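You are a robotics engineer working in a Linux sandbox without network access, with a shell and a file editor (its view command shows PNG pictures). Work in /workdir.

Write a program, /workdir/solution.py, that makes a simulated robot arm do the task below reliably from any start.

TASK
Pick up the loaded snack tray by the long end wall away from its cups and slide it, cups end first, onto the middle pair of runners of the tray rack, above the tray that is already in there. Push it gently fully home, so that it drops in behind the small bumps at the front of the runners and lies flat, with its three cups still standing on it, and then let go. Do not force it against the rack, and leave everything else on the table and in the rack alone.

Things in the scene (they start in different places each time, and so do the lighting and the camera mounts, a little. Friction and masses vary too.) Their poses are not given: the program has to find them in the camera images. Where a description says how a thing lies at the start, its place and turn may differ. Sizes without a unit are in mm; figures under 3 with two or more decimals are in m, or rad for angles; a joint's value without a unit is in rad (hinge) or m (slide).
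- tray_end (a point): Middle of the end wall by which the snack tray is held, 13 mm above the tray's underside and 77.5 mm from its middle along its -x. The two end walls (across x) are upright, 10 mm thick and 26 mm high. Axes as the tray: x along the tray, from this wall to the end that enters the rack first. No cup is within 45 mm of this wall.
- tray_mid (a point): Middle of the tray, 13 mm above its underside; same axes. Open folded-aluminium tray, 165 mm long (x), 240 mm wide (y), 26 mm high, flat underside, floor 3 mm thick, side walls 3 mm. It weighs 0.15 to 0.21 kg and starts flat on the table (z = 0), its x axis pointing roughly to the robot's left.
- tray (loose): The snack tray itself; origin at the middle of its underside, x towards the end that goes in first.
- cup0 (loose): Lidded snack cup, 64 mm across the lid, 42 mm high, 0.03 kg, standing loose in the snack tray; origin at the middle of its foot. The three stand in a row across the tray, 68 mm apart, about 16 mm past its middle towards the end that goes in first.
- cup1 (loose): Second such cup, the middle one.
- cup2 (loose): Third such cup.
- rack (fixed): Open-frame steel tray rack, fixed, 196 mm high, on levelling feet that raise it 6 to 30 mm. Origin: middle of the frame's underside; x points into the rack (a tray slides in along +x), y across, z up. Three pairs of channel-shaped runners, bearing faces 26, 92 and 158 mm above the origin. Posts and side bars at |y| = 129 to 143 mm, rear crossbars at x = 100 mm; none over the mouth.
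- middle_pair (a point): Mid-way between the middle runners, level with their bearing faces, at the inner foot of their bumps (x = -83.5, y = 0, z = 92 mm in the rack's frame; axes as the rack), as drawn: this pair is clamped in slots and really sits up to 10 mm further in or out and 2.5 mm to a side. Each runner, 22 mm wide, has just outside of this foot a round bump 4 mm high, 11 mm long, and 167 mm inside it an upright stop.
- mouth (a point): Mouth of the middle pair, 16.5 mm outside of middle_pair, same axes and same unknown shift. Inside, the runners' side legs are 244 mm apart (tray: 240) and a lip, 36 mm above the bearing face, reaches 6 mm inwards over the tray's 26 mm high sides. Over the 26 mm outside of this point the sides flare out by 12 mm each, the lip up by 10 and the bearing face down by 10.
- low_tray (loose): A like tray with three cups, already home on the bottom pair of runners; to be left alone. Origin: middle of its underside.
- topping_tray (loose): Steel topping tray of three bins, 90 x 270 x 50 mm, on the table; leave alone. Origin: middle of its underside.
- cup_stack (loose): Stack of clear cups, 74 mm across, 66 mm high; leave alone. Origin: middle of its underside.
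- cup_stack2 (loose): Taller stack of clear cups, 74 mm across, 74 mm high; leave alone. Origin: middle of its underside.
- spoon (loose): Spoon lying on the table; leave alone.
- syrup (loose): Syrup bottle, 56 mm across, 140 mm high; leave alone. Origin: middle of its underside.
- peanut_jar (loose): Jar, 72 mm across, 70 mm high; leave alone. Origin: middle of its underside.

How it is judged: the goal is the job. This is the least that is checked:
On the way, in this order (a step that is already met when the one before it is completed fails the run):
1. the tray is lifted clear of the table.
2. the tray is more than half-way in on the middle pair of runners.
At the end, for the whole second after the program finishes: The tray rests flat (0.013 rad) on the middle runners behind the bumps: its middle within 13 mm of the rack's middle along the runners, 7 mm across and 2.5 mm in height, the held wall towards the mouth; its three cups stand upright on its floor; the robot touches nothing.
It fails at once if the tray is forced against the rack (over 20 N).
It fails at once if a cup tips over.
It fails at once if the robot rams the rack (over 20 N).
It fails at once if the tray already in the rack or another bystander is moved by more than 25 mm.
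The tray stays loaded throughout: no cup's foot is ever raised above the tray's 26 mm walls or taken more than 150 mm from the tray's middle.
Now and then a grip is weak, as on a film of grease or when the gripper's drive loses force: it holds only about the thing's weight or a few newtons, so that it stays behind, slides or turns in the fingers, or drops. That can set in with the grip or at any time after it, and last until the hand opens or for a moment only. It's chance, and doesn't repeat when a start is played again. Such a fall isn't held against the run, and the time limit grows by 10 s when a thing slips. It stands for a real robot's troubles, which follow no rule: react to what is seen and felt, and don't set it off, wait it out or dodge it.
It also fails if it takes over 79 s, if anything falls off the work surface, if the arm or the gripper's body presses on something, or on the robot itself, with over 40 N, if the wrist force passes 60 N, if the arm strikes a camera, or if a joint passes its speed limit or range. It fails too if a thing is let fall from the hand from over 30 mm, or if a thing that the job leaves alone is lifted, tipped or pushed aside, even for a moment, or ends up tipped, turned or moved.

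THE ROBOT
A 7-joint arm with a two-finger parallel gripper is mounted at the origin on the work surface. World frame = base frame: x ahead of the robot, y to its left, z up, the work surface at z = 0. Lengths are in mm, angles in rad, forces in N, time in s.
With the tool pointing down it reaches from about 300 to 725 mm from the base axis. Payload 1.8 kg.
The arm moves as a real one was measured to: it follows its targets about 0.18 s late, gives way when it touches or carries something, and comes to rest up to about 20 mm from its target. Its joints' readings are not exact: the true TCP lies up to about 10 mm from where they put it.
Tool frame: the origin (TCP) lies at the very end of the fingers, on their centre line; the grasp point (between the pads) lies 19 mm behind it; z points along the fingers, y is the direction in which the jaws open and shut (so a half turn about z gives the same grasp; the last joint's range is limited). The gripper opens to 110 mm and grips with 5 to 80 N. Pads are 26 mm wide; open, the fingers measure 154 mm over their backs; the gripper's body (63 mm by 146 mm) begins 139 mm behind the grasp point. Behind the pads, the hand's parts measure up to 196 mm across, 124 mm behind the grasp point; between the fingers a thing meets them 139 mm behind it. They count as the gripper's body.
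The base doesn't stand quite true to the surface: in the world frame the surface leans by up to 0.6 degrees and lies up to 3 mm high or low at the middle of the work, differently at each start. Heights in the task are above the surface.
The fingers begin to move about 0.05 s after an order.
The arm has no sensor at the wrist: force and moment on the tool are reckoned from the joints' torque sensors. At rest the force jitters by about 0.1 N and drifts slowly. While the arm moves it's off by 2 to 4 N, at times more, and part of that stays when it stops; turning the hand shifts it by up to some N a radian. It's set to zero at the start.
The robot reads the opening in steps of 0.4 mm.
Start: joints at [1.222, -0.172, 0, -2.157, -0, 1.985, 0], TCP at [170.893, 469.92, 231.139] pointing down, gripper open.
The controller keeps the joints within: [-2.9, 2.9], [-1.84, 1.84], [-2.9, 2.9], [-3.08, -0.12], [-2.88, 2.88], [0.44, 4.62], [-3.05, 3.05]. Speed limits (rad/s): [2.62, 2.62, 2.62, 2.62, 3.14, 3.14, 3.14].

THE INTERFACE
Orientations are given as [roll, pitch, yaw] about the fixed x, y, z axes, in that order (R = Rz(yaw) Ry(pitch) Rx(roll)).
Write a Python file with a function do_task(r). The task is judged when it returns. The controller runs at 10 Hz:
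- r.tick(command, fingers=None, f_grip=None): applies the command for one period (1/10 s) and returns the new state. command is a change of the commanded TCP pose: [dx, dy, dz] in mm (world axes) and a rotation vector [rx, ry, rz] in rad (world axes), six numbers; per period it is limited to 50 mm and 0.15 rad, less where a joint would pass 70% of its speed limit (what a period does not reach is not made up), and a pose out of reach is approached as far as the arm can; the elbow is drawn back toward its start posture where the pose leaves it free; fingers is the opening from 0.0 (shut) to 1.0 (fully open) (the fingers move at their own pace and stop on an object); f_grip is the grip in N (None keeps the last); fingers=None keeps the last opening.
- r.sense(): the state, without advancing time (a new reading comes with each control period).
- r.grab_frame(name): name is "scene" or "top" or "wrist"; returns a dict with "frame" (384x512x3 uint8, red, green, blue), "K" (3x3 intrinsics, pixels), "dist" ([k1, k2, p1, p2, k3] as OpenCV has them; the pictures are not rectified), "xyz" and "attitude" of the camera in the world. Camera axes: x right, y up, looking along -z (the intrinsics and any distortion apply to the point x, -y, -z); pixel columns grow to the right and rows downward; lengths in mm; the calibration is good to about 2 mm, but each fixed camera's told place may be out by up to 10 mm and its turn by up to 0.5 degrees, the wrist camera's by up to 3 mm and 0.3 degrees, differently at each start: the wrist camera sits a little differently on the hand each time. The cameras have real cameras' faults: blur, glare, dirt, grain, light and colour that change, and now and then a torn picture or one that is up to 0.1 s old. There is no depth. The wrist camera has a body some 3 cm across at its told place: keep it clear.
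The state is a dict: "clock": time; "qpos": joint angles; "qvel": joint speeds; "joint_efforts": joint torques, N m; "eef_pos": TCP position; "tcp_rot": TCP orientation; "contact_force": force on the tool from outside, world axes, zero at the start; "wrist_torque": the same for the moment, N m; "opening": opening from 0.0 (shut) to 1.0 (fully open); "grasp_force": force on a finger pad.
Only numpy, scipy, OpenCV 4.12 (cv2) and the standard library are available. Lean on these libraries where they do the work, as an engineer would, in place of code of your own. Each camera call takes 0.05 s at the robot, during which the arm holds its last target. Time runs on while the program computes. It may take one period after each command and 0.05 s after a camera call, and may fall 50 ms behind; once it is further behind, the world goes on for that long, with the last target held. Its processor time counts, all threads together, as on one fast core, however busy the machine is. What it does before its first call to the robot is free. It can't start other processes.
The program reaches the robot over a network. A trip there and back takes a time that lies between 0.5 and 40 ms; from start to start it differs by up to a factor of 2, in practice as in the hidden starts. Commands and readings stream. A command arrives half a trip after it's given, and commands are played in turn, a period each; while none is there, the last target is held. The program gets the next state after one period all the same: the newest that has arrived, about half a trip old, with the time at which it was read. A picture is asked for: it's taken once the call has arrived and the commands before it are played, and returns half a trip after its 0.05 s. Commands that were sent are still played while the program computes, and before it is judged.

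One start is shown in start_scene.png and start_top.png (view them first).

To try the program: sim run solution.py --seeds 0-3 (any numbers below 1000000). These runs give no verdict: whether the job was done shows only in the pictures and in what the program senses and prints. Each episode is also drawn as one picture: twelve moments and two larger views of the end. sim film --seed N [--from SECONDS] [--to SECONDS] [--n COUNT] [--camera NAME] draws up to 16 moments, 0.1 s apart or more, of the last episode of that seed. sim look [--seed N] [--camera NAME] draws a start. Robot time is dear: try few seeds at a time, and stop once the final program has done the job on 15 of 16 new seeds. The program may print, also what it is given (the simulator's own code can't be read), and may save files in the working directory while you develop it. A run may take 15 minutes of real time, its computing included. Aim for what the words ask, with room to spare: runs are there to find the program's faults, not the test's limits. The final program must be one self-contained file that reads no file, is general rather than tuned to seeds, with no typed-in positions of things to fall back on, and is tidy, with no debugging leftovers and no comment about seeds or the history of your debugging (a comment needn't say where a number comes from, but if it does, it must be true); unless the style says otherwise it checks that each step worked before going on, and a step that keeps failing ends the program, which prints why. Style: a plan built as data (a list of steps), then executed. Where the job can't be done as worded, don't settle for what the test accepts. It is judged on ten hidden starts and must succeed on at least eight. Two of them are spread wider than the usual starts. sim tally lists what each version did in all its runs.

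View /workdir/start_scene.png

View /workdir/start_top.png

```bash
cd /workdir; ls -la; sim --help; sim run --help; sim look --help; sim film --help; nproc; python3 -c "import cv2,scipy,sys;print(cv2.__version__,scipy.__version__,sys.version)"; python3 -c "import matplotlib"
```

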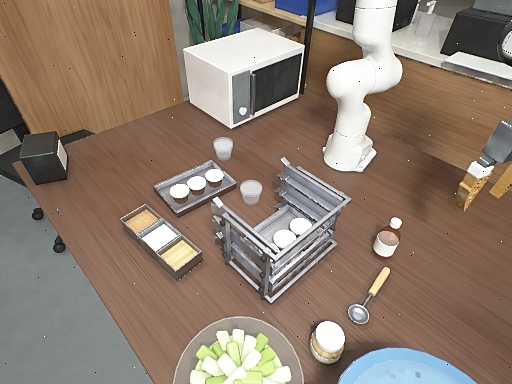

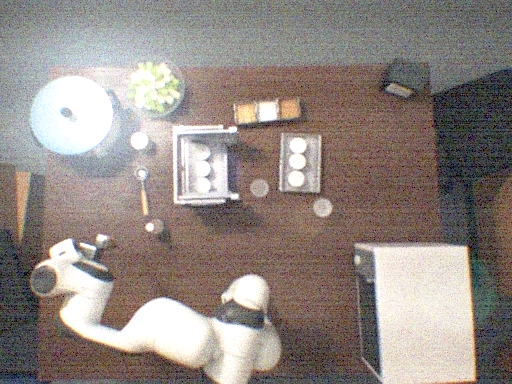

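```text
total 736
drwxr-xr-x  3 agent agent   4096 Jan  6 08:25 .
drwxr-xr-x 23 root  root    4096 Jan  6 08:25 ..
drwxr-xr-x  2 agent agent   4096 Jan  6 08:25 pics
-rw-r--r--  1 agent agent 292402 Jan  1  1970 start_scene.png
-rw-r--r--  1 agent agent 446262 Jan  1  1970 start_top.png
usage: sim [-h] {run,look,film,tally} ...

positional arguments:
  {run,look,film,tally}

options:
  -h, --help            show this help message and exit
usage: sim run [-h] [--seeds SEEDS] [--film] program

positional arguments:
  program

options:
  -h, --help     show this help message and exit
  --seeds SEEDS
  --film
usage: sim look [-h] [--seed SEED] [--camera CAMERA]

options:
  -h, --help       show this help message and exit
  --seed SEED
  --camera CAMERA
usage: sim film [-h] [--seed SEED] [--from START] [--to STOP] [--n N]
                [--camera CAMERA]

options:
  -h, --help       show this help message and exit
  --seed SEED
  --from START
  --to STOP
  --n N
  --camera CAMERA
4
4.12.0 1.16.1 3.13.15 (main, Aug  5 2026, 12:25:43) [GCC 15.3.0]
Traceback (most recent call last):
  File "<string>", line 1, in <module>
    import matplotlib
ModuleNotFoundError: No module named 'matplotlib'
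```

```bash
cd /workdir; mkdir -p d; cat > probe.py <<'E'
import numpy as np, pickle, time, os
def do_task(r):
    s=r.sense(); print(s)
    out={'s':s}
    for n in ['scene','top','wrist']:
        out[n]=[r.grab_frame(n) for i in range(4)]
        f=out[n][0]; print(n,{k:v for k,v in f.items() if k!='frame'})
    k=len([x for x in os.listdir('/workdir/d') if x.startswith('p')])
    pickle.dump(out,open(f'/workdir/d/p{k}.pkl','wb'))
E
time sim run probe.py --seeds 0-1; ls d pics; sim look --seed 2; sim tally
```

```text
seed 0: ran (2.23 s)
  peaks (forces smoothed over 0.04 s; joint_speed as a share of its limit): {'wrist_N': 0.04, 'joint_speed': 0.0}
  printed:
    {'clock': 0.0, 'qpos': array([ 1.22199860e+00, -1.68789078e-01,  2.41339165e-06, -2.15617531e+00,
            4.08872626e-07,  1.98541485e+00,  2.10567446e-06]), 'qvel': array([-1.50461200e-03, -9.52491355e-04, -1.52259034e-03, -5.99044954e-05,
            7.98591171e-04,  2.62935380e-03,  3.59156126e-04]), 'joint_efforts': array([ -0.06748523, -27.51419634,  -0.22157063,  25.21965199,
             0.73816666,   2.6400535 ,  -0.04692505]), 'eef_pos': array([170.91624529, 469.9842647 , 229.95624315]), 'tcp_rot': array([3.14159262e+00, 1.97137832e-03, 1.22199871e+00]), 'contact_force': array([0., 0., 0.]), 'wrist_torque': array([-0.00350954, -0.0022701 , -0.00527891]), 'grasp_force': 0.0, 'opening': 1.0002533936651583}
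    scene {'K': array([[327.84,   0.  , 253.34],
           [  0.  , 327.84, 196.54],
           [  0.  ,   0.  ,   1.  ]]), 'dist': array([0.05, 0.  , 0.  , 0.  , 0.  ]), 'xyz': array([953.83400619, 506.71071342, 802.78892038]), 'attitude': array([ 0.77469599, -0.01495085,  2.41162504])}
    top {'K': array([[388. ,   0. , 248.3],
           [  0. , 388. , 175.1],
           [  0. ,   0. ,   1. ]]), 'dist': array([ 0.16, -0.22,  0.  ,  0.  ,  0.  ]), 'xyz': array([ 278.80007954,  -25.18779529, 1596.85914579]), 'attitude': array([ 0.14707876,  0.00495087, -1.58096174])}
    wrist {'K': array([[314.48 ,   0.   , 257.284],
           [  0.   , 314.088, 192.7  ],
           [  0.   ,   0.   ,   1.   ]]), 'dist': array([-5.357e-02,  5.939e-02, -7.800e-04, -1.000e-05, -2.017e-02]), 'xyz': array([182.340069  , 536.04658502, 449.61532951]), 'attitude': array([-2.01896536e-01,  1.74013332e-04, -3.49357942e-01])}
seed 1: ran (2.11 s)
  peaks (forces smoothed over 0.04 s; joint_speed as a share of its limit): {'wrist_N': 0.05, 'joint_speed': 0.0}
  printed:
    {'clock': 0.0, 'qpos': array([ 1.22200039e+00, -1.68769846e-01,  2.39660553e-07, -2.15617501e+00,
            5.07709370e-07,  1.98542884e+00, -7.34852926e-07]), 'qvel': array([-1.31339163e-03,  2.37947383e-05,  1.89286367e-03,  1.78840243e-03,
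            9.17788744e-04,  1.54334405e-03,  8.30881030e-04]), 'joint_efforts': array([ -0.22120562, -27.25448495,  -0.39801991,  25.29064736,
             0.742165  ,   2.67118774,  -0.0474009 ]), 'eef_pos': array([170.91737907, 469.98706361, 229.94798482]), 'tcp_rot': array([-3.14159223e+00,  1.97632988e-03,  1.22200116e+00]), 'contact_force': array([0., 0., 0.]), 'wrist_torque': array([ 0.00520928, -0.01191858,  0.00352623]), 'grasp_force': 0.0, 'opening': 1.0002533936651583}
    scene {'K': array([[327.84,   0.  , 253.34],
           [  0.  , 327.84, 196.54],
           [  0.  ,   0.  ,   1.  ]]), 'dist': array([0.05, 0.  , 0.  , 0.  , 0.  ]), 'xyz': array([964.44473813, 491.33721184, 750.81654057]), 'attitude': array([ 0.79117481, -0.01230305,  2.38056409])}
    top {'K': array([[388. ,   0. , 248.3],
           [  0. , 388. , 175.1],
           [  0. ,   0. ,   1. ]]), 'dist': array([ 0.16, -0.22,  0.  ,  0.  ,  0.  ]), 'xyz': array([ 269.43109435,   -3.33305671, 1613.86795743]), 'attitude': array([ 0.14572906,  0.00682781, -1.59068073])}
    wrist {'K': array([[314.48 ,   0.   , 257.284],
           [  0.   , 314.088, 192.7  ],
           [  0.   ,   0.   ,   1.   ]]), 'dist': array([-5.357e-02,  5.939e-02, -7.800e-04, -1.000e-05, -2.017e-02]), 'xyz': array([182.3372008 , 536.05218908, 449.60680582]), 'attitude': array([-2.01902545e-01,  1.73814862e-04, -3.49357711e-01])}
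2 run
d:
p0.pkl
p1.pkl

pics:
picture: /workdir/pics/look_1.png
version 1, probe.py: 2 runs, on seeds 0-1; peak wrist force 0 N, highest fall 0 mm, largest shift of a thing to be left alone 0 mm
The program as it stands hasn't run.

real	0m5.460s
user	0m0.026s
sys	0m0.000s
```

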